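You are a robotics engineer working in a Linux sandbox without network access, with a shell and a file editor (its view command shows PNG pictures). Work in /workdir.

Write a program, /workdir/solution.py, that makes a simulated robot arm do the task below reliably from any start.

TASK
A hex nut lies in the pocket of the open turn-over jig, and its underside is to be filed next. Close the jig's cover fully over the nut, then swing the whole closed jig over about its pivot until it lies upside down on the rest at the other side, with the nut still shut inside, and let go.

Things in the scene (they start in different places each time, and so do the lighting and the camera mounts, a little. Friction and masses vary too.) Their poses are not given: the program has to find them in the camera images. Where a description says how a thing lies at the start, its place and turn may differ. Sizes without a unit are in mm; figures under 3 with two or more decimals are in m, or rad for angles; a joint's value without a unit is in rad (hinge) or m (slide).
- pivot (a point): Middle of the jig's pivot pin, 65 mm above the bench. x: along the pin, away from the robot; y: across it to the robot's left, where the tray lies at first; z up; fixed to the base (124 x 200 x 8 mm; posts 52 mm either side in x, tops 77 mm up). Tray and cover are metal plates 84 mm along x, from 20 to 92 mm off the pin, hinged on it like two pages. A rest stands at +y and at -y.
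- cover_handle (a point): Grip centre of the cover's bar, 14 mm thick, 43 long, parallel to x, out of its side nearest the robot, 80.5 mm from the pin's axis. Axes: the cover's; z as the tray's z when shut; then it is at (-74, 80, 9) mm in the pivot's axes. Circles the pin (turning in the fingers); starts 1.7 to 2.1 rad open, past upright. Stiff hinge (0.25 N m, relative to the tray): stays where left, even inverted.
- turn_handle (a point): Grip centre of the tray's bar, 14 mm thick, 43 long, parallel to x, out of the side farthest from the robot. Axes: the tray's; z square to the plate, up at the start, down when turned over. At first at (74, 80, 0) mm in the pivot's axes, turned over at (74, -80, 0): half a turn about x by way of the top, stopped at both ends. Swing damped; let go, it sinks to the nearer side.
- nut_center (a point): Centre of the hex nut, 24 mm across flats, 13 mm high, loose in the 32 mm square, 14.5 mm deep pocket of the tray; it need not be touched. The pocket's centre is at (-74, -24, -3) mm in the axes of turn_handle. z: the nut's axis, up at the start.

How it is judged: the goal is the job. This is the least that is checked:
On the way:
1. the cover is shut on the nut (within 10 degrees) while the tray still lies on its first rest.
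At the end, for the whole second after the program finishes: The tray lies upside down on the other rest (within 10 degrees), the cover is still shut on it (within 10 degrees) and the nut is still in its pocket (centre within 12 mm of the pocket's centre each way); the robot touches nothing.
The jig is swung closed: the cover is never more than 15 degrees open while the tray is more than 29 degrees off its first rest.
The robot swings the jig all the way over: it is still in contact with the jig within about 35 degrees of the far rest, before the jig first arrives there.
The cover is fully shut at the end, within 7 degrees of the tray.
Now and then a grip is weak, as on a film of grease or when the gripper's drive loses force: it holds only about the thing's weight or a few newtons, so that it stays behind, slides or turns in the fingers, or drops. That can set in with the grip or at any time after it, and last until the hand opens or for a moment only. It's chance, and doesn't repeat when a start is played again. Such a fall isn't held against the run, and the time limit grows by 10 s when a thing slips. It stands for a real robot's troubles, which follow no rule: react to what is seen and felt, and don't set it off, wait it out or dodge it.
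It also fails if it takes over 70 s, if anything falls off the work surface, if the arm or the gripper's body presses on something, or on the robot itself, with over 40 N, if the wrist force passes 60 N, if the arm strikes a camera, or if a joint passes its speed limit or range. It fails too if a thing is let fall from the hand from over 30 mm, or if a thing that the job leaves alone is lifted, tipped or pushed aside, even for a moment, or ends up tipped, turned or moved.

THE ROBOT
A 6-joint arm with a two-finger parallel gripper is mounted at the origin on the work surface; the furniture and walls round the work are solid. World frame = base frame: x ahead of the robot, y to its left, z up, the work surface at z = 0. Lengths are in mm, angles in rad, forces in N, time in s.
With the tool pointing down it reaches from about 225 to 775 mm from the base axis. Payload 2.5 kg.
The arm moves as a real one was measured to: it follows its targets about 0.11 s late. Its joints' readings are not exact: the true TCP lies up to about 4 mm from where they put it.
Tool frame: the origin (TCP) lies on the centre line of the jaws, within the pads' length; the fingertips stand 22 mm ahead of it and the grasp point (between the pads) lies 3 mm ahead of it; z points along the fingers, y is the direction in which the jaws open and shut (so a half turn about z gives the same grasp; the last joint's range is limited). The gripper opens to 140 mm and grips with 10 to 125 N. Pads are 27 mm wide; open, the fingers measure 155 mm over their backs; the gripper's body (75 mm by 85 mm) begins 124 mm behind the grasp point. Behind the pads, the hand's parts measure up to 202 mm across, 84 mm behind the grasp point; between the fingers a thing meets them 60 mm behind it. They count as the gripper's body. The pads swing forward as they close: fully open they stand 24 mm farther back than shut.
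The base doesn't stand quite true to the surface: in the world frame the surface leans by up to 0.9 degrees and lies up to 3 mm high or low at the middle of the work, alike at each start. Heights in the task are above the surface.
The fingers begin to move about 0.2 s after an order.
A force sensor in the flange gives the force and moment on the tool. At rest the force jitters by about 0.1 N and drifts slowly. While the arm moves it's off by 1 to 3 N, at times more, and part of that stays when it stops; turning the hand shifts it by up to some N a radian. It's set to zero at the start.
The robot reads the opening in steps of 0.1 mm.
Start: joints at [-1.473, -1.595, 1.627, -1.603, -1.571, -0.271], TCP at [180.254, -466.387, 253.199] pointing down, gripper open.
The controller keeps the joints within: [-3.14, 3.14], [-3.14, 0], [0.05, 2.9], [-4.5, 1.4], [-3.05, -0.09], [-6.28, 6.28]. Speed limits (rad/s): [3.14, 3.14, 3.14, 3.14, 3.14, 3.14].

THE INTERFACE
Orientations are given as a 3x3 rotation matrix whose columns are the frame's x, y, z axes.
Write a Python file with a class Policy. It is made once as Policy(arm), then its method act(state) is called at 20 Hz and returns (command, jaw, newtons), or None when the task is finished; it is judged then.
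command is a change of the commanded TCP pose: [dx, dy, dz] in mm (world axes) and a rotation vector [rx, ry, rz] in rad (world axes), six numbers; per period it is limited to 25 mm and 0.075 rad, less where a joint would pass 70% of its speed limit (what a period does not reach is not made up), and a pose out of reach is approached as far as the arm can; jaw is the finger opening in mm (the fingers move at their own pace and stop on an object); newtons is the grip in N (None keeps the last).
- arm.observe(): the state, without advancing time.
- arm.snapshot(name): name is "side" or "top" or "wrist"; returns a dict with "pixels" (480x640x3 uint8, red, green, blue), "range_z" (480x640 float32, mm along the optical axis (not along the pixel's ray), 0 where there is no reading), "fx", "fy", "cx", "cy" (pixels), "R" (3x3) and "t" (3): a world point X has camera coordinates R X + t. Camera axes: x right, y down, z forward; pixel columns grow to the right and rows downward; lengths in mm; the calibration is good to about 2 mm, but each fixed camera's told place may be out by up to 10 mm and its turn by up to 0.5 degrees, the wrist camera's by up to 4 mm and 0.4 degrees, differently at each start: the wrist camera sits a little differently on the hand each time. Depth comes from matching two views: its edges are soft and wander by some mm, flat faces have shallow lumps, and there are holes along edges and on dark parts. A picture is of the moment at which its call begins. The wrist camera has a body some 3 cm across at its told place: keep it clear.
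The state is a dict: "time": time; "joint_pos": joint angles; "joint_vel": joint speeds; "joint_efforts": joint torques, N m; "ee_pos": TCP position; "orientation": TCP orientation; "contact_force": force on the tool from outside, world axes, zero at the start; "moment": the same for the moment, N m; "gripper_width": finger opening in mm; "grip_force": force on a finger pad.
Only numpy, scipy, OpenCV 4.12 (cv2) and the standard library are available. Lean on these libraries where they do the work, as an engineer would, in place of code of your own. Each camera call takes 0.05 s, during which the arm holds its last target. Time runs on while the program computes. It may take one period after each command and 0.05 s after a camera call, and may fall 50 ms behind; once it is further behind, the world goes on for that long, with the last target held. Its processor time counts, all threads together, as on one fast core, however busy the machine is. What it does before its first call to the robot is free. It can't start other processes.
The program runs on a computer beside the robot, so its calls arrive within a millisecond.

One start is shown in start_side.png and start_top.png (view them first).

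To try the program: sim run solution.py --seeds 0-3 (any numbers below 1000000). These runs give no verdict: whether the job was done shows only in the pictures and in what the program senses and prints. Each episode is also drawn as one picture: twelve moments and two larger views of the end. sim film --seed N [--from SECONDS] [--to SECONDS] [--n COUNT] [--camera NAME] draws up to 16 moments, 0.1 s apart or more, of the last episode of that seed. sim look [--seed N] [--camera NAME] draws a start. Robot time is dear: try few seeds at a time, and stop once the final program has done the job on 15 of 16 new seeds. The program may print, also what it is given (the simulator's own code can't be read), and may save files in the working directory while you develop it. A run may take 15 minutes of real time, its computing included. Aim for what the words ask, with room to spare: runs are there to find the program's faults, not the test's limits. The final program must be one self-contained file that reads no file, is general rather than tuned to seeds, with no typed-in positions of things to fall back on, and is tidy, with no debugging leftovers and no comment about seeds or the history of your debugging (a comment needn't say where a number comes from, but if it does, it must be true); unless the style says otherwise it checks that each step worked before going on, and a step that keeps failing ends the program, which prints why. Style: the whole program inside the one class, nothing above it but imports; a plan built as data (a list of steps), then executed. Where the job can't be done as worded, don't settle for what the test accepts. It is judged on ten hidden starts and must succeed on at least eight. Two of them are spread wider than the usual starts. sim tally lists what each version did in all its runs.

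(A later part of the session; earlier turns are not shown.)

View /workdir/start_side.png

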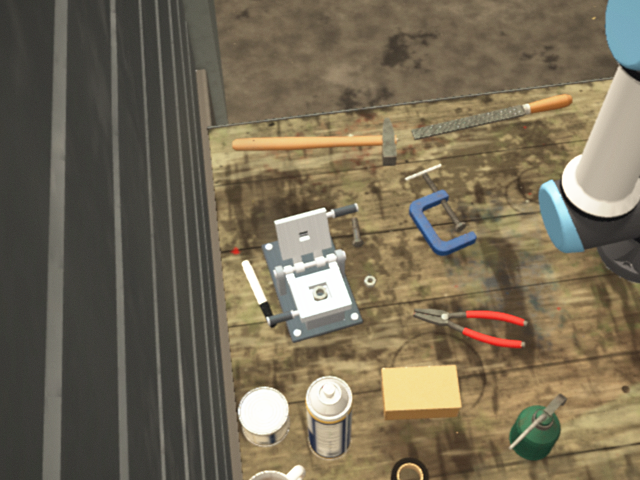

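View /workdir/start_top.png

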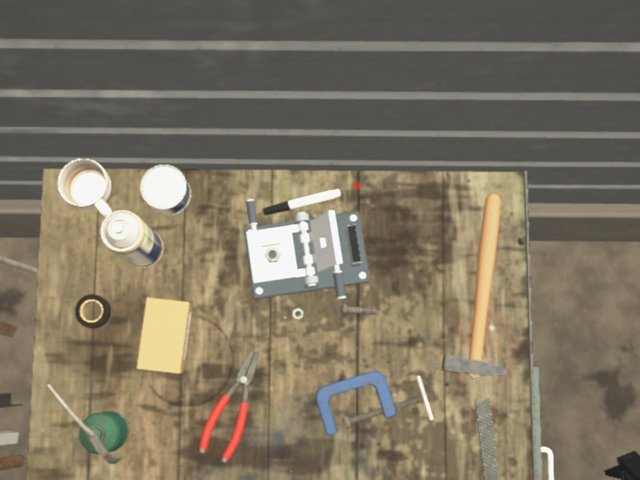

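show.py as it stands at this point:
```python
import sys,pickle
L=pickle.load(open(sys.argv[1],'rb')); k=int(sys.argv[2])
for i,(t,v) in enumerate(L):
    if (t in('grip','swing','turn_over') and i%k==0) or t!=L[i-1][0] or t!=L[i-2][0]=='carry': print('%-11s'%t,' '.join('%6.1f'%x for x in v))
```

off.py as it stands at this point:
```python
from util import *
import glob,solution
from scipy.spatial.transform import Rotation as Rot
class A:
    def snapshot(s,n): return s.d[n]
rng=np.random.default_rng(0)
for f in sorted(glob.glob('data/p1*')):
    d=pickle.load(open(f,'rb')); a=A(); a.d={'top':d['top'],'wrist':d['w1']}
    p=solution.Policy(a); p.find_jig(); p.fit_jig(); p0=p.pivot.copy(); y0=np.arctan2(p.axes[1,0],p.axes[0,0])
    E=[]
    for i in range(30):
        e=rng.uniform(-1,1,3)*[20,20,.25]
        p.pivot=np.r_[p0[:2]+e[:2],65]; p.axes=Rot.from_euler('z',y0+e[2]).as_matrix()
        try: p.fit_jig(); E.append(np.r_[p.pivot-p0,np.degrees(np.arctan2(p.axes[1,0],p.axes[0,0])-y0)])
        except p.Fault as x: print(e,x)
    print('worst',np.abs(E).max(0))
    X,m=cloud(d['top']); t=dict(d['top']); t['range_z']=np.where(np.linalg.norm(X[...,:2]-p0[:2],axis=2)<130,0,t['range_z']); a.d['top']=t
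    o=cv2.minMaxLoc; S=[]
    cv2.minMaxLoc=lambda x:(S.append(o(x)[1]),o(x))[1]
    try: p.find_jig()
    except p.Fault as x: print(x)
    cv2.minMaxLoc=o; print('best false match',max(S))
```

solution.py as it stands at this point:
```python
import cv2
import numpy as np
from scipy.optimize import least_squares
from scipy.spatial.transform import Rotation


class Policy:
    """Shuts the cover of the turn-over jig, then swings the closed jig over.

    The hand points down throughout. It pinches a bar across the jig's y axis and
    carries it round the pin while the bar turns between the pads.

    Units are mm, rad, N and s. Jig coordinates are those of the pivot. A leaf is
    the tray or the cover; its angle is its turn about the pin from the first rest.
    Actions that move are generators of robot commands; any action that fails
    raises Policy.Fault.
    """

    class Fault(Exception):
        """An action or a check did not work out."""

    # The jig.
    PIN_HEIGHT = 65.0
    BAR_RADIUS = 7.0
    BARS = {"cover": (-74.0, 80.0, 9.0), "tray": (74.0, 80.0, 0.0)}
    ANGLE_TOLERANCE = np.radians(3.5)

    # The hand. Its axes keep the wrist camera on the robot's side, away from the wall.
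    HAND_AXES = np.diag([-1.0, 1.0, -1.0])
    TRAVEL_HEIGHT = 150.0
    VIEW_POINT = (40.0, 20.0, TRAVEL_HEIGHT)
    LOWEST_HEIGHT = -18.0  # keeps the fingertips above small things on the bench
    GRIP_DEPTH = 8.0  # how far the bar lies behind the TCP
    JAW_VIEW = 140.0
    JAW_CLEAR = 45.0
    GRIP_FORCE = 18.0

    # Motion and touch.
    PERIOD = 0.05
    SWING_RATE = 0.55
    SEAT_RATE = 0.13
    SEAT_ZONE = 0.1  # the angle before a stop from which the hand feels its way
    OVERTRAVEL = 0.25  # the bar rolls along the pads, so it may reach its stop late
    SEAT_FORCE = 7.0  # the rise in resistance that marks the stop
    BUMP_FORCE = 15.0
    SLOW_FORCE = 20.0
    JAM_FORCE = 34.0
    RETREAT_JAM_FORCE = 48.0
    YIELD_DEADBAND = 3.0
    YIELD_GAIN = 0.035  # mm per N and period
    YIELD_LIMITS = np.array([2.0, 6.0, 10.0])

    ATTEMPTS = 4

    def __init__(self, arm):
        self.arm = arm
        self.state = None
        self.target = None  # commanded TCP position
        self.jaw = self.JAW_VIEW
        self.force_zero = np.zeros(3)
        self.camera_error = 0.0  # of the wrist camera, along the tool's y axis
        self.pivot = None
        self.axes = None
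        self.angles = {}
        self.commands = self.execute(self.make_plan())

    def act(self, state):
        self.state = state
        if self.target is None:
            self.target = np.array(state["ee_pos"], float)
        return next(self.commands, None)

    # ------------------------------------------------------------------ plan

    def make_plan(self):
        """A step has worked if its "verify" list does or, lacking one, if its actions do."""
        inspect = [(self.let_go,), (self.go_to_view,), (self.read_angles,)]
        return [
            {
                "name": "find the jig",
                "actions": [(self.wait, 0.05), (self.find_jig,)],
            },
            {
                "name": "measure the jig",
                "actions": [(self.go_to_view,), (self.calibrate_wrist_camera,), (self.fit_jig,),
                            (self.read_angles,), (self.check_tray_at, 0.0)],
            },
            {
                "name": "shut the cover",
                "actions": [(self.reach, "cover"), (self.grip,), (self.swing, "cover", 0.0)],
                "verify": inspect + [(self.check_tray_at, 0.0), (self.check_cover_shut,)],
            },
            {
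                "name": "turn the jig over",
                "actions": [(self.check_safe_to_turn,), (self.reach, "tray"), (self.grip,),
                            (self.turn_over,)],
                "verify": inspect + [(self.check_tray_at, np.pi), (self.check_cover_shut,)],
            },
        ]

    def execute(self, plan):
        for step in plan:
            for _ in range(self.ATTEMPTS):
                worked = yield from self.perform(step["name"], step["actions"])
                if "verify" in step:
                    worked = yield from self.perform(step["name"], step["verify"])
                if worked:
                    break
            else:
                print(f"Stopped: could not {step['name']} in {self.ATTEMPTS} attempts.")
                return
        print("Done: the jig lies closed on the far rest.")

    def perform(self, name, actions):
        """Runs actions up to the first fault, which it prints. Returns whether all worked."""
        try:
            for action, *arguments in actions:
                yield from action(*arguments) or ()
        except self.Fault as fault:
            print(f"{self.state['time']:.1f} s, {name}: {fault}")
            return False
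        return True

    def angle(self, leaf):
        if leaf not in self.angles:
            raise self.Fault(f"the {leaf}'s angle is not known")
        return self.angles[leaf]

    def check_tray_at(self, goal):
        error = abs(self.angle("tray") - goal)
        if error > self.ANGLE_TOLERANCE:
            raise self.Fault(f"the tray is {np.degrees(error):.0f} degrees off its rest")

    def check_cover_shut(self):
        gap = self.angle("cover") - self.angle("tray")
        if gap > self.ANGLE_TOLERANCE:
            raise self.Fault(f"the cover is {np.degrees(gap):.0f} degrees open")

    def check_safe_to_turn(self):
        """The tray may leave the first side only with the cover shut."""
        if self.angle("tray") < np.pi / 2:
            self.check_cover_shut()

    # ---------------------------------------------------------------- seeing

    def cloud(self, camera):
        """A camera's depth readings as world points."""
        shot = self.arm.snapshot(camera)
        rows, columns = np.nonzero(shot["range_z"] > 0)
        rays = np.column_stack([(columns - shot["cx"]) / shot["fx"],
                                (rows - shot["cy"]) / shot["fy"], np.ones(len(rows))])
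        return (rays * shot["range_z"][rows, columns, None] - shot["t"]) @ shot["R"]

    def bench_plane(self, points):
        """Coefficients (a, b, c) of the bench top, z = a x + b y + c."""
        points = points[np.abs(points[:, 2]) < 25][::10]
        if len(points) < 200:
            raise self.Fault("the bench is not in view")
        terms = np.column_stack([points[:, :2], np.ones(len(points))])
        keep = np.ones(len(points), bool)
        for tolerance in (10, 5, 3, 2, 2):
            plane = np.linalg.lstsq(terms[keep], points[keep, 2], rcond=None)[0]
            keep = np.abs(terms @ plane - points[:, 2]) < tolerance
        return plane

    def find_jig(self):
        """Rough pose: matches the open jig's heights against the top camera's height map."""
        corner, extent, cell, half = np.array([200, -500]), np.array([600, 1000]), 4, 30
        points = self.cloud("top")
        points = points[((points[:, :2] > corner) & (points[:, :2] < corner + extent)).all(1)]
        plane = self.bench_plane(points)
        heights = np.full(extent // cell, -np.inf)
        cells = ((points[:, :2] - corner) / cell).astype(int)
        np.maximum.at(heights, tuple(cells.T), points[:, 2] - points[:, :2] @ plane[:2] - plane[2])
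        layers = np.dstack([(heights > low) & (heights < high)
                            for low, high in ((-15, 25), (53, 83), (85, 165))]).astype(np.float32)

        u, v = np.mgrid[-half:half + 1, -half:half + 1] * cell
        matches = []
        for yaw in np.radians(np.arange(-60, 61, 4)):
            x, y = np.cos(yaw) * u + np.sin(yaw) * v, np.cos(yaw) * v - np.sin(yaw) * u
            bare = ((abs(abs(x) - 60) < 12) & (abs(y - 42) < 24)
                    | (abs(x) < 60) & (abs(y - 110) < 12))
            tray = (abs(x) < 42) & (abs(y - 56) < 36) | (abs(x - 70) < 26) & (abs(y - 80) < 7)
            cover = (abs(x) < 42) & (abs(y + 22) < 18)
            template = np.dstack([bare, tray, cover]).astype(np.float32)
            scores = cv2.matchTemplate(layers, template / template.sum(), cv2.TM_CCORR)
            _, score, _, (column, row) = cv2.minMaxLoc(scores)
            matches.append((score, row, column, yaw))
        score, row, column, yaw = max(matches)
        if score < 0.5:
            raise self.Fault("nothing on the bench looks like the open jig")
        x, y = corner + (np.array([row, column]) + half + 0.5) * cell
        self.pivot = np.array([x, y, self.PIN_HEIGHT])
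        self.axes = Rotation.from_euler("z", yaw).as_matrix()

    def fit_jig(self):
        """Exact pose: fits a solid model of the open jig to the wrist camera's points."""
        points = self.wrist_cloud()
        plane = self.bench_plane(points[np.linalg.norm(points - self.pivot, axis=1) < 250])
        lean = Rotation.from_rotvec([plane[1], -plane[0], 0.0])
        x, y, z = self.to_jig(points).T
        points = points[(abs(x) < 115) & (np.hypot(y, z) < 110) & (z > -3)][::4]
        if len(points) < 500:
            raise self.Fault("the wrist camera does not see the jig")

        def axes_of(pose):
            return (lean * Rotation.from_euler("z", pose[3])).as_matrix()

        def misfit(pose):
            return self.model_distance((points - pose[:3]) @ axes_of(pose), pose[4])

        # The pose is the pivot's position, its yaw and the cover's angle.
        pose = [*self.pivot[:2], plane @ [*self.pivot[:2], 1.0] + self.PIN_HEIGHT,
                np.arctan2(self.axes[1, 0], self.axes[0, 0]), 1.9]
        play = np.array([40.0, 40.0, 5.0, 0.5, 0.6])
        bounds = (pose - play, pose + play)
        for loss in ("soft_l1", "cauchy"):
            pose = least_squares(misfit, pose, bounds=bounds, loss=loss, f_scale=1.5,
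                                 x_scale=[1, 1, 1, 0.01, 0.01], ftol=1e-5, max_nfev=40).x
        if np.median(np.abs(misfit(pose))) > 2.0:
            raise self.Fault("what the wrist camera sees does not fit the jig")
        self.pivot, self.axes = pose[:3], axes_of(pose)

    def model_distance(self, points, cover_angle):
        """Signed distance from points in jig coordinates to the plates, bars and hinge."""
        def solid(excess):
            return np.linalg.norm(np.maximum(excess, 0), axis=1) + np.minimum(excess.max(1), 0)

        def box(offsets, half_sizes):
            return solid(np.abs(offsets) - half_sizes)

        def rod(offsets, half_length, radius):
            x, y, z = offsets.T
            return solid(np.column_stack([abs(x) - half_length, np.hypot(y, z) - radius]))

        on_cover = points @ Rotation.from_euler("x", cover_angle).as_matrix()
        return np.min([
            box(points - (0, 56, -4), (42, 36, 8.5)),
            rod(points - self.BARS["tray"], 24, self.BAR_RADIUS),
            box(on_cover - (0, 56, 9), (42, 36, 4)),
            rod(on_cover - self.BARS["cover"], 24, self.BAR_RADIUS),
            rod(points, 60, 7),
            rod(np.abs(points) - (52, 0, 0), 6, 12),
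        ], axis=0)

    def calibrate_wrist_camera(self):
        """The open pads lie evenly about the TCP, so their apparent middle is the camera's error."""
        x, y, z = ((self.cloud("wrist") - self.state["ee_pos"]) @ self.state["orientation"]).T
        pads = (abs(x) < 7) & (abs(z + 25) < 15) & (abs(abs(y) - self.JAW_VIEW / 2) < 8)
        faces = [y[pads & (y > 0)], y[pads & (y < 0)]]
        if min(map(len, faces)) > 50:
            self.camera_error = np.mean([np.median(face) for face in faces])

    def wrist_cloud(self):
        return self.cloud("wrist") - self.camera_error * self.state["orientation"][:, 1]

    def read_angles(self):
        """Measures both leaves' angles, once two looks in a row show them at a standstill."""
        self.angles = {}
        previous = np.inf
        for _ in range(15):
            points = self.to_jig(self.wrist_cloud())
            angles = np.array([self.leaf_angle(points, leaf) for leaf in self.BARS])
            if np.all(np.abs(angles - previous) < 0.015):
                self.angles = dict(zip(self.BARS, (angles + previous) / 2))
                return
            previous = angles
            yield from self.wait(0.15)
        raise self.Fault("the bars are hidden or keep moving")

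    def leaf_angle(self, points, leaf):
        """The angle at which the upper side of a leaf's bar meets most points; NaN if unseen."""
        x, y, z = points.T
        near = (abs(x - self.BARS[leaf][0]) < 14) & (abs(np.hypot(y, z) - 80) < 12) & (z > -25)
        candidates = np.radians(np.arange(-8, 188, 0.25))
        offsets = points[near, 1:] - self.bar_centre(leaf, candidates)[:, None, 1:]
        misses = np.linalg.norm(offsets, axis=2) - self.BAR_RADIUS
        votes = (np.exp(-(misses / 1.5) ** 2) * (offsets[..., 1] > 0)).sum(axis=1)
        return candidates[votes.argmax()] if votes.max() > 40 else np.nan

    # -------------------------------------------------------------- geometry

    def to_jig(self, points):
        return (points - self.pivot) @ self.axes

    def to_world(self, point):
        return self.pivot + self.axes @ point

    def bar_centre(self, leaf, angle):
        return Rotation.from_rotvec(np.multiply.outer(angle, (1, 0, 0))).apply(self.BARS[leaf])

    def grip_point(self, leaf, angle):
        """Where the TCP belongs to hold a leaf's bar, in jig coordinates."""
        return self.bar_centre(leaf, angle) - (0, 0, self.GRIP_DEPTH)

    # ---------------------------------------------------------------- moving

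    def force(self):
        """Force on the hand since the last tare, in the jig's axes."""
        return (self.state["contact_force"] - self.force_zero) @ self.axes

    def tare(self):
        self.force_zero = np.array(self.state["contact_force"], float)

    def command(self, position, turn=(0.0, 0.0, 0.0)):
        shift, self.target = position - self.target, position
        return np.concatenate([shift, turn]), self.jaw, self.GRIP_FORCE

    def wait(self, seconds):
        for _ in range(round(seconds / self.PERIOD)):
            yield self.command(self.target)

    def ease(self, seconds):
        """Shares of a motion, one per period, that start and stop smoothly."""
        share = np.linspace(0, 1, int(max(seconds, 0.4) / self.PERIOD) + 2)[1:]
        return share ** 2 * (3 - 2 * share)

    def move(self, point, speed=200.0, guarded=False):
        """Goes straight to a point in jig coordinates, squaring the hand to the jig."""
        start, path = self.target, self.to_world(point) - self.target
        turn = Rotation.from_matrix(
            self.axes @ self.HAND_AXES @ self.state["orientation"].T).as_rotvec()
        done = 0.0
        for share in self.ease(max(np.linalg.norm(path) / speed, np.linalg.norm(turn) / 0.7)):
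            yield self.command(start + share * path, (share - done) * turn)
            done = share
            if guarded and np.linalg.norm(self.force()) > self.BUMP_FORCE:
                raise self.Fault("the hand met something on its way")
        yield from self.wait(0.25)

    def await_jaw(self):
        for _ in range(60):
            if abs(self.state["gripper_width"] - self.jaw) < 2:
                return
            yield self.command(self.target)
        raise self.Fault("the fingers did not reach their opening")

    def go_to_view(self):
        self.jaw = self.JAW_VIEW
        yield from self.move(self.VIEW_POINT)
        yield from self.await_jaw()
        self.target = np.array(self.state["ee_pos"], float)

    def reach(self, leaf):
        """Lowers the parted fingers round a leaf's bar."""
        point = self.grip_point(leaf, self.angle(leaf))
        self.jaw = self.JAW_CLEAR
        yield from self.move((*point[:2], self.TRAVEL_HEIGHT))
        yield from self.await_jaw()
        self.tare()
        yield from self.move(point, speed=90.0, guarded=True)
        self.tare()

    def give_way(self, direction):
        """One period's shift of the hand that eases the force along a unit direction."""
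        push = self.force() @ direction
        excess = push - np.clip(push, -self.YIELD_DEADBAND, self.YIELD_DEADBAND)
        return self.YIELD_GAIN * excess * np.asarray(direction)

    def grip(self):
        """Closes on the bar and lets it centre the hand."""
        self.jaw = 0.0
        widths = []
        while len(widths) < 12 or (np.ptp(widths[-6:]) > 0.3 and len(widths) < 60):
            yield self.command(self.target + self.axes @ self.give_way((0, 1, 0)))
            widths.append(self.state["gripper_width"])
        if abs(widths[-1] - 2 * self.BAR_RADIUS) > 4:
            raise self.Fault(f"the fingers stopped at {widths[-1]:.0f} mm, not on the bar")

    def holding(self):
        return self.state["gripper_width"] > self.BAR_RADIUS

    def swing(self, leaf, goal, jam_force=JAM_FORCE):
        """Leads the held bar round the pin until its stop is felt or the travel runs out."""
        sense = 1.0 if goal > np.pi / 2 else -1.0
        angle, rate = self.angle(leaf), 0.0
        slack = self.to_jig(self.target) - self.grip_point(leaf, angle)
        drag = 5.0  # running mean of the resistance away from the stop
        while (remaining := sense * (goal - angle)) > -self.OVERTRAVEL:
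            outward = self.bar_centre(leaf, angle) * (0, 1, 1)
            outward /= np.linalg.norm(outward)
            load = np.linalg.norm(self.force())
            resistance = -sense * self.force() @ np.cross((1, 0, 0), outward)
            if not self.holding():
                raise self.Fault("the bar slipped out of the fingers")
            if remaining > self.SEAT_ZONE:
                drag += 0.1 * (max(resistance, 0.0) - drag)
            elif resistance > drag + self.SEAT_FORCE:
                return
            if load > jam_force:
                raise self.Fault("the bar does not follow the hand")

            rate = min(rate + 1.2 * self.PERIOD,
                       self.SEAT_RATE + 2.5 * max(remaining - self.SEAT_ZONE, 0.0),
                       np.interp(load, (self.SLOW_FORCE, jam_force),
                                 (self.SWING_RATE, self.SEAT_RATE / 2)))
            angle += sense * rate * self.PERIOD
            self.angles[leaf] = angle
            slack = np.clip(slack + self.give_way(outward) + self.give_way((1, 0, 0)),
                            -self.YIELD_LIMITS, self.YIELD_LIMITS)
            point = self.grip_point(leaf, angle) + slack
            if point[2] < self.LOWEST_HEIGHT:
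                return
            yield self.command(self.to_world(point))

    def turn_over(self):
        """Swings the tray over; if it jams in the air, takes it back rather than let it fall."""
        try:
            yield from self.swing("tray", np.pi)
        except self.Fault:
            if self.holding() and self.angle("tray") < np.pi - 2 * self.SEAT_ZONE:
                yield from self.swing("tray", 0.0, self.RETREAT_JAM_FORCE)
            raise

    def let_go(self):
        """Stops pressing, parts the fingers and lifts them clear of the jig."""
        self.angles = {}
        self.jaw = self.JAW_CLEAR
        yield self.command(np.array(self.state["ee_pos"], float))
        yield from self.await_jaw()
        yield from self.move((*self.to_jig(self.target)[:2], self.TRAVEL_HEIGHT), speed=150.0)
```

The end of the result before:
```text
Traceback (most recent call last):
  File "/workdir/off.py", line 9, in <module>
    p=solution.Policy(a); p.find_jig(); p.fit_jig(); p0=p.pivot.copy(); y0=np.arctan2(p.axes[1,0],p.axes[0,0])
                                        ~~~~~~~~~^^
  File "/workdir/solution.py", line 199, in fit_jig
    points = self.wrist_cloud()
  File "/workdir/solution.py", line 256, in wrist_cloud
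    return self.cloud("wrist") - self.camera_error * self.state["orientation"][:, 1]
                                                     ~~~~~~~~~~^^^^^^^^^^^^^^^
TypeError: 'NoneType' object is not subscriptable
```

```bash
cd /workdir; python3 - <<'E'
s=open('solution.py').read()
def rep(a,b):
    global s
    assert s.count(a)==1,a; s=s.replace(a,b)
rep("GRIP_DEPTH = 8.0","GRIP_DEPTH = 11.0")
rep("GRIP_FORCE = 18.0","GRIP_FORCE = 13.0  # light, so that the bar turns easily and slides before forces get high")
rep("    OVERTRAVEL = 0.25  # the bar rolls along the pads, so it may reach its stop late\n",
"    STOP_SPREAD = 0.3  # the bar shifts along the pads, so it may stop this early or late\n")
rep("    BUMP_FORCE","    EARLY_SEAT_FORCE = 16.0  # the resistance that marks it ahead of the seat zone\n    BUMP_FORCE")
rep("-self.OVERTRAVEL","-self.STOP_SPREAD")
rep("np.pi - 2 * self.SEAT_ZONE","np.pi - self.STOP_SPREAD")
rep("RETREAT_JAM_FORCE = 48.0","RETREAT_JAM_FORCE = 45.0")
rep("[2.0, 6.0, 10.0]","[2.0, 2.5, 9.0]")
rep("        slack = self.to_jig(self.target) - self.grip_point(leaf, angle)\n",
"        slack = self.to_jig(self.target) - self.grip_point(leaf, angle)\n        limits = np.maximum(self.YIELD_LIMITS, np.abs(slack) + 1.0)\n")
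rep("""self.give_way((1, 0, 0)),
                            -self.YIELD_LIMITS, self.YIELD_LIMITS)""","""self.give_way((1, 0, 0)),
                            -limits, limits)""")
rep("""            if load > jam_force:""","""            if remaining < self.STOP_SPREAD and resistance > self.EARLY_SEAT_FORCE:
                return
            if load > jam_force:""")
open('solution.py','w').write(s)
E
cat > inj.py <<'E'

Logged=Policy
class Policy(Logged):
    n={'cover':0,'tray':0}; leaf=None
    def reach(s,leaf):
        s.n[leaf]+=1; s.leaf=leaf
        yield from Logged.reach(s,leaf)
    def act(s,st):
        r=Logged.act(s,st)
        if r and s.tag in('swing','turn_over'):
            a=s.angles[s.leaf]; n=s.n[s.leaf]
            if MODE==0 and s.leaf=='tray' and n==1 and a<.7: r=(r[0],14.5,r[2])
            if MODE==1 and s.leaf=='tray' and (n==1 and a<.6 or n==2 and 2.1<a<2.8): r=(r[0],40 if n==1 else 26,r[2])
            if MODE==1 and s.leaf=='cover' and n==1 and .7<a<1.2: r=(r[0],24,r[2])
        return r
E
for m in 0 1; do (echo MODE=$m; cat solution.py devtail.py inj.py) > devinj.py; sim run devinj.py --seeds $((7+m));  python3 show.py $(ls -t data/log*|head -1) 8 | grep -E 'turn_over|let_go'; done
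sed -i "s/p=solution.Policy(a);/p=solution.Policy(a); p.state=d['s1'];/" off.py; python3 off.py
```

```text
seed 7: ran (43.13 s, 0.28 s of it while the program computed)
  peaks (forces smoothed over 0.04 s; joint_speed as a share of its limit): {'wrist_N': 34.67, 'joint_speed': 0.52}
  printed:
    coarse [578. -14.  65.] -12.0
    fine [581.01 -11.57  64.17] -9.8 cam -0.7
    read_angles 4.2 [101.88   0.  ]
    swing 12.0 [-6.26  0.  ]
    read_angles 14.8 [ 0.   -0.12]
    25.2 s, turn the jig over: the bar does not follow the hand
    turn_over 25.2 [  0.   -12.33]
    read_angles 27.8 [0. 0.]
    27.8 s, turn the jig over: the tray is 180 degrees off its rest
    turn_over 39.1 [  0.   188.28]
    read_angles 41.8 [180. 180.]
    Done: the jig lies closed on the far rest.
    data/log_581_-11.pkl
seed 7 drawn, picture: /workdir/pics/film_13_7.png
1 run
let_go        12.0  -73.1   81.3   -7.0  -73.1   81.3   -7.0   -1.5    3.6   13.7   13.4   21.9    0.0    0.0    0.9
turn_over     18.2   74.0   79.3  -10.9   74.1   78.9  -11.0   -1.5   -4.8    1.9   13.4   16.8    0.0    0.0   -1.3
turn_over     18.3   74.0   79.2   -9.7   74.1   78.9  -10.9   -0.3   -3.5   -0.5   13.4   16.6    0.0    0.9   -1.0
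turn_over     18.7   74.0   77.8    3.9   74.0   78.7   -2.5   -0.4    0.0   -0.5   14.5    0.0    0.0   10.8   -0.1
turn_over     19.1   74.0   73.5   21.0   73.9   77.0   14.5    2.1   12.0   -2.7   14.5    6.2    0.0   23.4    3.9
turn_over     19.5   74.0   67.2   37.7   74.0   72.8   31.8    0.1   17.8    1.4   14.7    9.1    0.0   36.0    5.9
turn_over     19.9   74.0   58.6   51.1   74.1   65.3   48.0   -2.5   26.4   10.3   14.7   12.9    0.0   45.5    8.4
turn_over     20.3   73.9   52.4   60.5   74.1   58.7   59.1   -3.4   23.5   13.8   13.5   12.5    0.0   51.4    7.7
turn_over     20.7   73.4   47.8   63.9   74.0   53.1   65.3   -4.9   25.9   21.2   13.5   13.6    0.0   55.5    8.7
turn_over     21.1   73.2   53.9   61.1   73.9   53.6   65.6   -1.9   17.6   15.5   13.4   12.5    0.0   50.9    5.9
turn_over     21.5   73.2   66.1   48.9   73.8   62.9   54.9    1.1    7.0    5.3   13.3   12.6    0.0   38.6    2.0
turn_over     21.9   73.2   75.4   34.0   73.3   72.3   40.0    0.6    0.1   -0.3   14.5    0.3    0.0   25.9    0.1
turn_over     22.3   73.2   81.3   17.5   73.3   79.3   24.0    0.6   -4.3   -0.9   14.5    1.4    0.0   13.4   -1.1
turn_over     22.7   73.2   81.4    7.7   74.2   79.9   11.6   -0.2  -11.3    9.8   14.5    5.7    0.0    6.4   -4.0
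turn_over     23.1   73.2   80.2    3.2   73.9   79.5    5.7   -0.2   -7.2    5.8   14.5    3.3    0.0    3.3   -2.3
turn_over     23.5   73.2   79.8   -1.0   73.7   79.2    1.2   -0.5   -4.4    3.2   14.5    2.0    0.0    0.3   -1.4
turn_over     23.9   73.2   79.5   -5.1   73.6   79.2   -3.1   -0.1   -3.0    2.2   14.5    1.5    0.0   -2.6   -1.1
turn_over     24.3   73.2   79.2   -9.3   73.5   79.1   -7.4   -0.0   -1.5    1.9   14.5    0.9    0.0   -5.6   -0.7
turn_over     24.7   73.2   78.7  -13.4   73.3   78.9  -11.7   -0.5   -0.7    0.5   14.5    0.0    0.0   -8.6   -0.1
turn_over     25.1   73.2   78.0  -17.5   73.4   78.5  -15.7   -0.2    1.1    2.0   14.5    0.9    0.0  -11.6    0.4
let_go        25.2   73.4   78.4  -16.6   73.4   78.4  -16.6   -0.5    2.5    2.4   14.5    1.3    0.0    0.0    0.7
turn_over     31.2   74.0   79.3  -10.8   73.9   78.9  -11.0   -1.2   -4.3    1.3   13.4   17.0    0.0    0.2   -1.2
turn_over     31.6   74.0   78.8   -2.4   73.9   78.8   -7.8    2.9   -2.6   -7.0   13.4   16.4    0.0    6.2   -0.4
turn_over     32.0   74.1   75.0   14.7   73.9   76.9    7.8    2.9    0.7   -6.8   13.4   16.0    0.0   18.8    0.5
turn_over     32.4   74.1   67.6   30.7   74.0   71.7   24.5    2.9    5.8   -3.0   13.4   16.1    0.0   31.4    2.2
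turn_over     32.8   74.1   57.7   45.2   74.0   63.4   39.9    0.1    9.5    1.0   13.4   16.3    0.0   44.0    3.5
turn_over     33.2   74.1   45.4   57.9   74.0   52.3   53.7   -1.3   11.7    5.2   13.4   16.3    0.0   56.6    3.9
turn_over     33.6   74.0   30.9   68.1   73.9   38.6   65.1   -4.4   11.2    8.9   13.4   16.2    0.0   69.2    3.8
turn_over     34.0   73.6   13.9   74.5   73.6   21.6   73.3   -2.2    6.3    4.1   13.4   15.4    0.0   81.8    2.1
turn_over     34.4   73.6   -3.6   75.4   73.5    3.7   75.8   -1.5    3.4    3.0   13.4   15.4    0.0   94.4    1.4
turn_over     34.8   73.6  -20.9   72.1   73.3  -13.9   73.8   -3.5    2.6    2.6   13.4   15.6    0.0  107.0    1.0
turn_over     35.2   73.5  -37.0   65.2   73.1  -30.7   68.1   -4.0    1.0    2.4   13.4   15.9    0.0  119.6    0.7
turn_over     35.6   73.3  -51.2   54.9   72.9  -45.8   59.0   -4.3    1.2    1.0   13.4   16.3    0.0  132.2    0.5
turn_over     36.0   72.9  -62.9   41.7   72.6  -58.7   46.9   -4.1    0.1    1.3   13.4   16.8    0.0  144.8    0.2
turn_over     36.4   72.6  -71.4   26.4   72.3  -68.9   32.4   -5.0   -2.5    2.4   13.4   17.4    0.0  157.4   -0.7
turn_over     36.8   72.3  -76.9   10.8   72.1  -76.1   16.3   -4.0   -5.7    2.5   13.4   17.9    0.0  169.2   -1.7
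turn_over     37.2   72.2  -78.9    3.7   72.0  -79.2    5.6   -1.8   -5.7    0.6   13.4   18.1    0.0  174.5   -1.5
turn_over     37.6   72.2  -79.7   -0.4   71.9  -80.1    1.0   -2.4   -4.9    0.1   13.4   18.2    0.0  177.5   -1.1
turn_over     38.0   72.2  -80.3   -4.6   71.9  -80.7   -3.2   -2.8   -4.5    0.0   13.4   18.3    0.0  180.5   -1.2
turn_over     38.4   72.2  -80.5   -8.8   71.9  -81.1   -7.3   -2.8   -5.1    0.7   13.4   18.4    0.0  183.4   -1.3
turn_over     38.8   72.2  -80.7  -12.9   71.8  -81.3  -11.6   -1.7   -4.7    0.7   13.4   18.6    0.0  186.4   -1.2
let_go        39.1   71.9  -81.4  -14.4   71.9  -81.4  -14.4   -7.9   -4.2   10.9   13.4   19.7    0.0    0.0   -1.0
seed 8: ran (35.98 s, 0.28 s of it while the program computed)
  peaks (forces smoothed over 0.04 s; joint_speed as a share of its limit): {'wrist_N': 24.42, 'joint_speed': 0.49}
  printed:
    coarse [534. -34.  65.] 12.0
    fine [532.   -22.86  63.39] 11.7 cam -1.0
    read_angles 4.0 [118.     0.12]
    swing 12.4 [-5.44  0.12]
    read_angles 15.2 [ 0.12 -0.12]
    20.2 s, turn the jig over: the bar slipped out of the fingers
    turn_over 20.2 [ 0.12 43.85]
    read_angles 22.5 [ 0.   -0.12]
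    22.5 s, turn the jig over: the tray is 180 degrees off its rest
    turn_over 32.0 [  0.  175.4]
    read_angles 34.6 [180.13 180.13]
    Done: the jig lies closed on the far rest.
    data/log_532_-22.pkl
seed 8 drawn, picture: /workdir/pics/film_14_8.png
1 run
let_go        12.4  -74.5   78.9   -4.7  -74.5   78.9   -4.7   -7.8    4.9   19.1   13.3   24.9    0.0    0.0    1.2
turn_over     18.6   74.0   79.8  -10.9   74.1   79.4  -11.0   -0.3   -2.8    0.2   13.3   18.5    0.1    0.0   -0.9
turn_over     18.7   74.0   79.8   -9.7   74.1   79.4  -10.9    0.9   -3.3   -2.4   13.3   18.3    0.1    0.9   -1.0
turn_over     19.1   74.0   78.4    3.9   74.1   79.3   -2.4   -0.6    0.6    0.4   40.0    0.0    0.1   10.8    0.0
turn_over     19.5   74.0   73.2   20.7   74.1   75.6   14.6   -0.0    1.5    0.5   40.0    0.0    0.1   23.4    0.0
turn_over     19.9   74.0   64.5   36.0   74.1   68.2   30.5   -0.5    1.2   -0.2   40.0    0.0    0.1   36.0    0.0
let_go        20.2   74.1   60.5   41.2   74.1   60.5   41.2   -0.1    0.7   -0.3    5.2    0.0    0.0    0.0    0.0
turn_over     25.9   74.0   79.7  -10.9   74.0   79.3  -11.1   -0.4   -3.3    0.1   13.3   18.5    0.0    0.0   -0.8
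turn_over     26.0   74.0   79.7   -9.7   73.9   79.3  -11.1    0.4   -3.4   -2.2   13.3   18.3    0.0    0.9   -0.8
turn_over     26.4   74.0   78.2    3.9   73.9   79.0   -2.9    3.3   -2.1   -7.3   13.3   17.7    0.0   10.8   -0.4
turn_over     26.8   74.0   73.1   20.7   74.0   75.9   14.0    2.1    3.5   -5.1   13.3   17.2    0.0   23.4    1.0
turn_over     27.2   74.0   64.8   36.2   74.1   69.5   30.2    1.8   10.4   -1.4   13.3   17.0    0.0   36.0    3.2
turn_over     27.6   74.0   54.2   50.4   74.2   60.2   45.2   -0.4   11.4    2.1   13.3   16.9    0.0   48.6    3.8
turn_over     28.0   74.0   41.1   62.3   74.2   48.1   58.3   -1.8   12.3    5.8   13.3   16.7    0.0   61.2    3.9
turn_over     28.4   74.0   24.8   71.8   74.3   32.7   69.2   -3.8   11.9   11.2   13.3   16.6    0.0   73.8    3.8
turn_over     28.8   74.0    7.5   76.3   74.3   15.0   75.6   -1.1    5.8    5.0   13.3   15.9    0.0   86.4    2.0
turn_over     29.2   74.0  -10.0   75.7   74.3   -2.8   76.8    1.3    4.6    3.3   13.3   15.9    0.0   99.0    1.4
turn_over     29.6   74.0  -27.0   71.1   74.3  -20.2   73.5    1.0    3.2    2.1   13.3   16.2    0.0  111.6    1.0
turn_over     30.0   74.0  -42.5   62.9   74.2  -36.5   66.6    0.7    1.7    1.7   13.3   16.5    0.0  124.2    0.8
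turn_over     30.4   74.0  -55.8   51.5   73.9  -51.0   56.1   -0.4    0.5   -0.5   25.9    0.0    0.0  136.8    0.0
turn_over     30.8   74.0  -66.4   37.4   73.9  -62.8   42.9    0.3   -0.7   -2.1   25.9    0.3    0.0  149.4   -0.2
turn_over     31.2   74.0  -73.6   21.4   73.9  -71.3   27.6    0.2   -0.5   -1.3   25.9    0.4    0.0  162.0   -0.2
turn_over     31.6   74.0  -79.6    9.2   73.9  -80.0   13.6    0.5  -13.7    0.0   13.3   12.6    0.0  171.5   -4.3
turn_over     32.0   74.0  -80.8    3.8   73.8  -81.0    5.4   -1.9   -1.2    4.9   13.3   13.2    0.0  175.4   -0.3
let_go        32.0   73.9  -81.0    5.3   73.9  -81.0    5.3   -5.6    1.0   11.6   13.3   13.7    0.0    0.0    0.4
worst [0.31 0.06 0.03 0.09]
nothing on the bench looks like the open jig
best false match 0.44098713994026184
worst [0.25 0.12 0.02 0.16]
nothing on the bench looks like the open jig
best false match 0.43669527769088745
```

```bash
cd /workdir; sed -n 1,145p solution.py; sed -n '/def swing/,$p' solution.py; awk 'length>100' solution.py; sim run solution.py --seeds 100-107
```

```text
import cv2
import numpy as np
from scipy.optimize import least_squares
from scipy.spatial.transform import Rotation


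class Policy:
    """Shuts the cover of the turn-over jig, then swings the closed jig over.

    The hand points down throughout. It pinches a bar across the jig's y axis and
    carries it round the pin while the bar turns between the pads.

    Units are mm, rad, N and s. Jig coordinates are those of the pivot. A leaf is
    the tray or the cover; its angle is its turn about the pin from the first rest.
    Actions that move are generators of robot commands; any action that fails
    raises Policy.Fault.
    """

    class Fault(Exception):
        """An action or a check did not work out."""

    # The jig.
    PIN_HEIGHT = 65.0
    BAR_RADIUS = 7.0
    BARS = {"cover": (-74.0, 80.0, 9.0), "tray": (74.0, 80.0, 0.0)}
    ANGLE_TOLERANCE = np.radians(3.5)

    # The hand. Its axes keep the wrist camera on the robot's side, away from the wall.
    HAND_AXES = np.diag([-1.0, 1.0, -1.0])
    TRAVEL_HEIGHT = 150.0
    VIEW_POINT = (40.0, 20.0, TRAVEL_HEIGHT)
    LOWEST_HEIGHT = -18.0  # keeps the fingertips above small things on the bench
    GRIP_DEPTH = 11.0  # how far the bar lies behind the TCP
    JAW_VIEW = 140.0
    JAW_CLEAR = 45.0
    GRIP_FORCE = 13.0  # light, so that the bar turns easily and slides before forces get high

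    # Motion and touch.
    PERIOD = 0.05
    SWING_RATE = 0.55
    SEAT_RATE = 0.13
    SEAT_ZONE = 0.1  # the angle before a stop from which the hand feels its way
    STOP_SPREAD = 0.3  # the bar shifts along the pads, so it may stop this early or late
    SEAT_FORCE = 7.0  # the rise in resistance that marks the stop
    EARLY_SEAT_FORCE = 16.0  # the resistance that marks it ahead of the seat zone
    BUMP_FORCE = 15.0
    SLOW_FORCE = 20.0
    JAM_FORCE = 34.0
    RETREAT_JAM_FORCE = 45.0
    YIELD_DEADBAND = 3.0
    YIELD_GAIN = 0.035  # mm per N and period
    YIELD_LIMITS = np.array([2.0, 2.5, 9.0])

    ATTEMPTS = 4

    def __init__(self, arm):
        self.arm = arm
        self.state = None
        self.target = None  # commanded TCP position
        self.jaw = self.JAW_VIEW
        self.force_zero = np.zeros(3)
        self.camera_error = 0.0  # of the wrist camera, along the tool's y axis
        self.pivot = None
        self.axes = None
        self.angles = {}
        self.commands = self.execute(self.make_plan())

    def act(self, state):
        self.state = state
        if self.target is None:
            self.target = np.array(state["ee_pos"], float)
        return next(self.commands, None)

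    # ------------------------------------------------------------------ plan

    def make_plan(self):
        """A step has worked if its "verify" list does or, lacking one, if its actions do."""
        inspect = [(self.let_go,), (self.go_to_view,), (self.read_angles,)]
        return [
            {
                "name": "find the jig",
                "actions": [(self.wait, 0.05), (self.find_jig,)],
            },
            {
                "name": "measure the jig",
                "actions": [(self.go_to_view,), (self.calibrate_wrist_camera,), (self.fit_jig,),
                            (self.read_angles,), (self.check_tray_at, 0.0)],
            },
            {
                "name": "shut the cover",
                "actions": [(self.reach, "cover"), (self.grip,), (self.swing, "cover", 0.0)],
                "verify": inspect + [(self.check_tray_at, 0.0), (self.check_cover_shut,)],
            },
            {
                "name": "turn the jig over",
                "actions": [(self.check_safe_to_turn,), (self.reach, "tray"), (self.grip,),
                            (self.turn_over,)],
                "verify": inspect + [(self.check_tray_at, np.pi), (self.check_cover_shut,)],
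            },
        ]

    def execute(self, plan):
        for step in plan:
            for _ in range(self.ATTEMPTS):
                worked = yield from self.perform(step["name"], step["actions"])
                if "verify" in step:
                    worked = yield from self.perform(step["name"], step["verify"])
                if worked:
                    break
            else:
                print(f"Stopped: could not {step['name']} in {self.ATTEMPTS} attempts.")
                return
        print("Done: the jig lies closed on the far rest.")

    def perform(self, name, actions):
        """Runs actions up to the first fault, which it prints. Returns whether all worked."""
        try:
            for action, *arguments in actions:
                yield from action(*arguments) or ()
        except self.Fault as fault:
            print(f"{self.state['time']:.1f} s, {name}: {fault}")
            return False
        return True

    def angle(self, leaf):
        if leaf not in self.angles:
            raise self.Fault(f"the {leaf}'s angle is not known")
        return self.angles[leaf]

    def check_tray_at(self, goal):
        error = abs(self.angle("tray") - goal)
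        if error > self.ANGLE_TOLERANCE:
            raise self.Fault(f"the tray is {np.degrees(error):.0f} degrees off its rest")

    def check_cover_shut(self):
        gap = self.angle("cover") - self.angle("tray")
        if gap > self.ANGLE_TOLERANCE:
            raise self.Fault(f"the cover is {np.degrees(gap):.0f} degrees open")

    def check_safe_to_turn(self):
        """The tray may leave the first side only with the cover shut."""
        if self.angle("tray") < np.pi / 2:
            self.check_cover_shut()

    # ---------------------------------------------------------------- seeing
    def swing(self, leaf, goal, jam_force=JAM_FORCE):
        """Leads the held bar round the pin until its stop is felt or the travel runs out."""
        sense = 1.0 if goal > np.pi / 2 else -1.0
        angle, rate = self.angle(leaf), 0.0
        slack = self.to_jig(self.target) - self.grip_point(leaf, angle)
        limits = np.maximum(self.YIELD_LIMITS, np.abs(slack) + 1.0)
        drag = 5.0  # running mean of the resistance away from the stop
        while (remaining := sense * (goal - angle)) > -self.STOP_SPREAD:
            outward = self.bar_centre(leaf, angle) * (0, 1, 1)
            outward /= np.linalg.norm(outward)
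            load = np.linalg.norm(self.force())
            resistance = -sense * self.force() @ np.cross((1, 0, 0), outward)
            if not self.holding():
                raise self.Fault("the bar slipped out of the fingers")
            if remaining > self.SEAT_ZONE:
                drag += 0.1 * (max(resistance, 0.0) - drag)
            elif resistance > drag + self.SEAT_FORCE:
                return
            if remaining < self.STOP_SPREAD and resistance > self.EARLY_SEAT_FORCE:
                return
            if load > jam_force:
                raise self.Fault("the bar does not follow the hand")

            rate = min(rate + 1.2 * self.PERIOD,
                       self.SEAT_RATE + 2.5 * max(remaining - self.SEAT_ZONE, 0.0),
                       np.interp(load, (self.SLOW_FORCE, jam_force),
                                 (self.SWING_RATE, self.SEAT_RATE / 2)))
            angle += sense * rate * self.PERIOD
            self.angles[leaf] = angle
            slack = np.clip(slack + self.give_way(outward) + self.give_way((1, 0, 0)),
                            -limits, limits)
            point = self.grip_point(leaf, angle) + slack
            if point[2] < self.LOWEST_HEIGHT:
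                return
            yield self.command(self.to_world(point))

    def turn_over(self):
        """Swings the tray over; if it jams in the air, takes it back rather than let it fall."""
        try:
            yield from self.swing("tray", np.pi)
        except self.Fault:
            if self.holding() and self.angle("tray") < np.pi - self.STOP_SPREAD:
                yield from self.swing("tray", 0.0, self.RETREAT_JAM_FORCE)
            raise

    def let_go(self):
        """Stops pressing, parts the fingers and lifts them clear of the jig."""
        self.angles = {}
        self.jaw = self.JAW_CLEAR
        yield self.command(np.array(self.state["ee_pos"], float))
        yield from self.await_jaw()
        yield from self.move((*self.to_jig(self.target)[:2], self.TRAVEL_HEIGHT), speed=150.0)
        """The open pads lie evenly about the TCP, so their apparent middle is the camera's error."""
seed 100: ran (30.63 s, 0.33 s of it while the program computed)
  peaks (forces smoothed over 0.04 s; joint_speed as a share of its limit): {'wrist_N': 18.71, 'joint_speed': 0.52}
  printed:
    Done: the jig lies closed on the far rest.
seed 101: ran (30.24 s, 0.29 s of it while the program computed)
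  peaks (forces smoothed over 0.04 s; joint_speed as a share of its limit): {'wrist_N': 19.77, 'joint_speed': 0.51}
  printed:
    Done: the jig lies closed on the far rest.
seed 102: ran (30.64 s, 0.39 s of it while the program computed)
  peaks (forces smoothed over 0.04 s; joint_speed as a share of its limit): {'wrist_N': 19.65, 'joint_speed': 0.53}
  printed:
    Done: the jig lies closed on the far rest.
seed 103: ran (29.61 s, 0.41 s of it while the program computed)
  peaks (forces smoothed over 0.04 s; joint_speed as a share of its limit): {'wrist_N': 22.62, 'joint_speed': 0.48}
  printed:
    Done: the jig lies closed on the far rest.
seed 104: ran (30.07 s, 0.28 s of it while the program computed)
  peaks (forces smoothed over 0.04 s; joint_speed as a share of its limit): {'wrist_N': 19.95, 'joint_speed': 0.51}
  printed:
    Done: the jig lies closed on the far rest.
seed 105: ran (30.42 s, 0.32 s of it while the program computed)
  peaks (forces smoothed over 0.04 s; joint_speed as a share of its limit): {'wrist_N': 18.66, 'joint_speed': 0.5}
  printed:
    Done: the jig lies closed on the far rest.
seed 106: ran (29.51 s, 0.26 s of it while the program computed)
  peaks (forces smoothed over 0.04 s; joint_speed as a share of its limit): {'wrist_N': 18.24, 'joint_speed': 0.5}
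  printed:
    Done: the jig lies closed on the far rest.
seed 107: ran (29.73 s, 0.28 s of it while the program computed)
  peaks (forces smoothed over 0.04 s; joint_speed as a share of its limit): {'wrist_N': 17.35, 'joint_speed': 0.52}
  printed:
    Done: the jig lies closed on the far rest.
seed 100 drawn, picture: /workdir/pics/film_22_100.png
seed 101 drawn, picture: /workdir/pics/film_22_101.png
seed 102 drawn, picture: /workdir/pics/film_22_102.png
seed 103 drawn, picture: /workdir/pics/film_22_103.png
seed 104 drawn, picture: /workdir/pics/film_22_104.png
seed 105 drawn, picture: /workdir/pics/film_22_105.png
seed 106 drawn, picture: /workdir/pics/film_22_106.png
seed 107 drawn, picture: /workdir/pics/film_22_107.png
8 run
```

```bash
cd /workdir; sim run solution.py --seeds 108-115 | grep -v drawn; python3 -c "
import cv2,numpy as np,glob
im=[cv2.resize(cv2.imread(glob.glob(f'pics/film_*_{s}.png')[0])[675:,:600],(500,375)) for s in range(100,116)]
cv2.imwrite('m.png',np.vstack([np.hstack(im[i:i+4]) for i in range(0,16,4)]))"; sim tally
```

View /workdir/m.png

```text
seed 108: ran (29.33 s, 0.28 s of it while the program computed)
  peaks (forces smoothed over 0.04 s; joint_speed as a share of its limit): {'wrist_N': 18.26, 'joint_speed': 0.5}
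  printed:
    Done: the jig lies closed on the far rest.
seed 109: ran (29.35 s, 0.3 s of it while the program computed)
  peaks (forces smoothed over 0.04 s; joint_speed as a share of its limit): {'wrist_N': 16.7, 'joint_speed': 0.51}
  printed:
    Done: the jig lies closed on the far rest.
seed 110: ran (30.54 s, 0.34 s of it while the program computed)
  peaks (forces smoothed over 0.04 s; joint_speed as a share of its limit): {'wrist_N': 17.47, 'joint_speed': 0.49}
  printed:
    Done: the jig lies closed on the far rest.
seed 111: ran (30.55 s, 0.3 s of it while the program computed)
  peaks (forces smoothed over 0.04 s; joint_speed as a share of its limit): {'wrist_N': 20.38, 'joint_speed': 0.5}
  printed:
    Done: the jig lies closed on the far rest.
seed 112: ran (30.04 s, 0.29 s of it while the program computed)
  peaks (forces smoothed over 0.04 s; joint_speed as a share of its limit): {'wrist_N': 17.01, 'joint_speed': 0.51}
  printed:
    Done: the jig lies closed on the far rest.
seed 113: ran (29.52 s, 0.33 s of it while the program computed)
  peaks (forces smoothed over 0.04 s; joint_speed as a share of its limit): {'wrist_N': 18.35, 'joint_speed': 0.51}
  printed:
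    Done: the jig lies closed on the far rest.
seed 114: ran (29.52 s, 0.32 s of it while the program computed)
  peaks (forces smoothed over 0.04 s; joint_speed as a share of its limit): {'wrist_N': 18.41, 'joint_speed': 0.52}
  printed:
    Done: the jig lies closed on the far rest.
seed 115: ran (29.82 s, 0.33 s of it while the program computed)
  peaks (forces smoothed over 0.04 s; joint_speed as a share of its limit): {'wrist_N': 17.35, 'joint_speed': 0.48}
  printed:
    Done: the jig lies closed on the far rest.
8 run
version 1, probe0.py: 1 runs, on seeds 0; peak wrist force 0 N, highest fall 0 mm, largest shift of a thing to be left alone 0 mm
version 2, probe1.py: 2 runs, on seeds 0-1; peak wrist force 1 N, highest fall 0 mm, largest shift of a thing to be left alone 0 mm
version 3, dev.py: 1 runs, on seeds 0; peak wrist force 24 N, highest fall 0 mm, largest shift of a thing to be left alone 0 mm
version 4, dev.py: 6 runs, on seeds 1-6; peak wrist force 24 N, highest fall 0 mm, largest shift of a thing to be left alone 0 mm
version 5, devinj.py: 1 runs, on seeds 7; peak wrist force 48 N, highest fall 0 mm, largest shift of a thing to be left alone 0 mm
version 6, devinj.py: 1 runs, on seeds 8; peak wrist force 24 N, highest fall 0 mm, largest shift of a thing to be left alone 0 mm
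version 7, devinj.py: 1 runs, on seeds 7; peak wrist force 35 N, highest fall 0 mm, largest shift of a thing to be left alone 0 mm
version 8, devinj.py: 1 runs, on seeds 8; peak wrist force 24 N, highest fall 0 mm, largest shift of a thing to be left alone 0 mm
version 9, solution.py as it stands: 16 runs, on seeds 100-115; peak wrist force 23 N, highest fall 0 mm, largest shift of a thing to be left alone 0 mm
```

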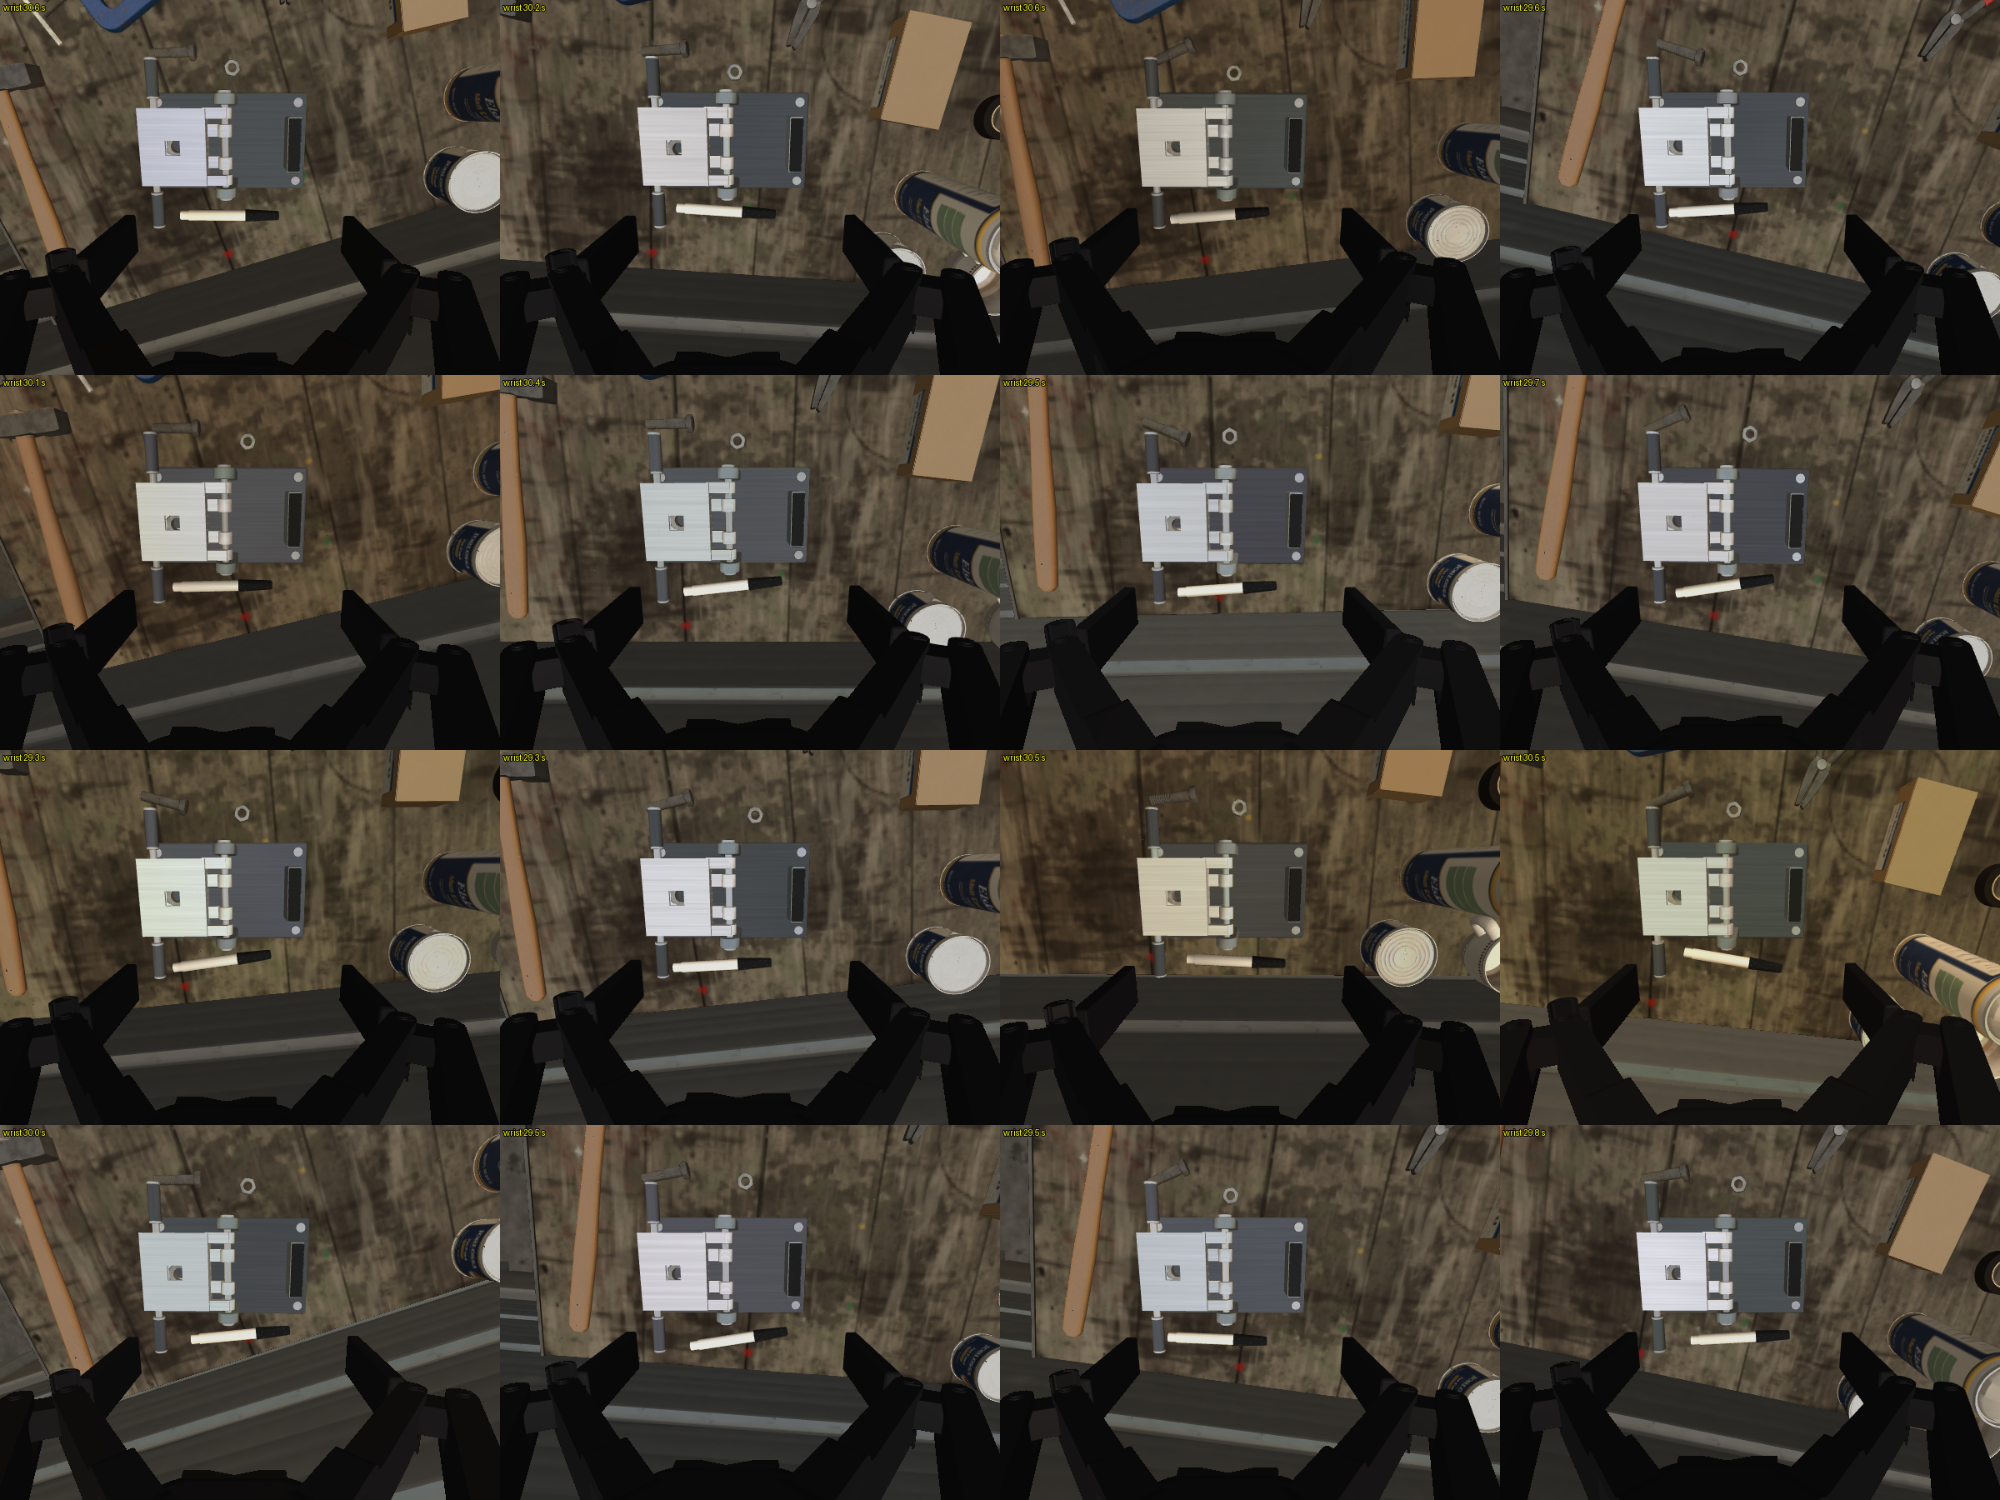

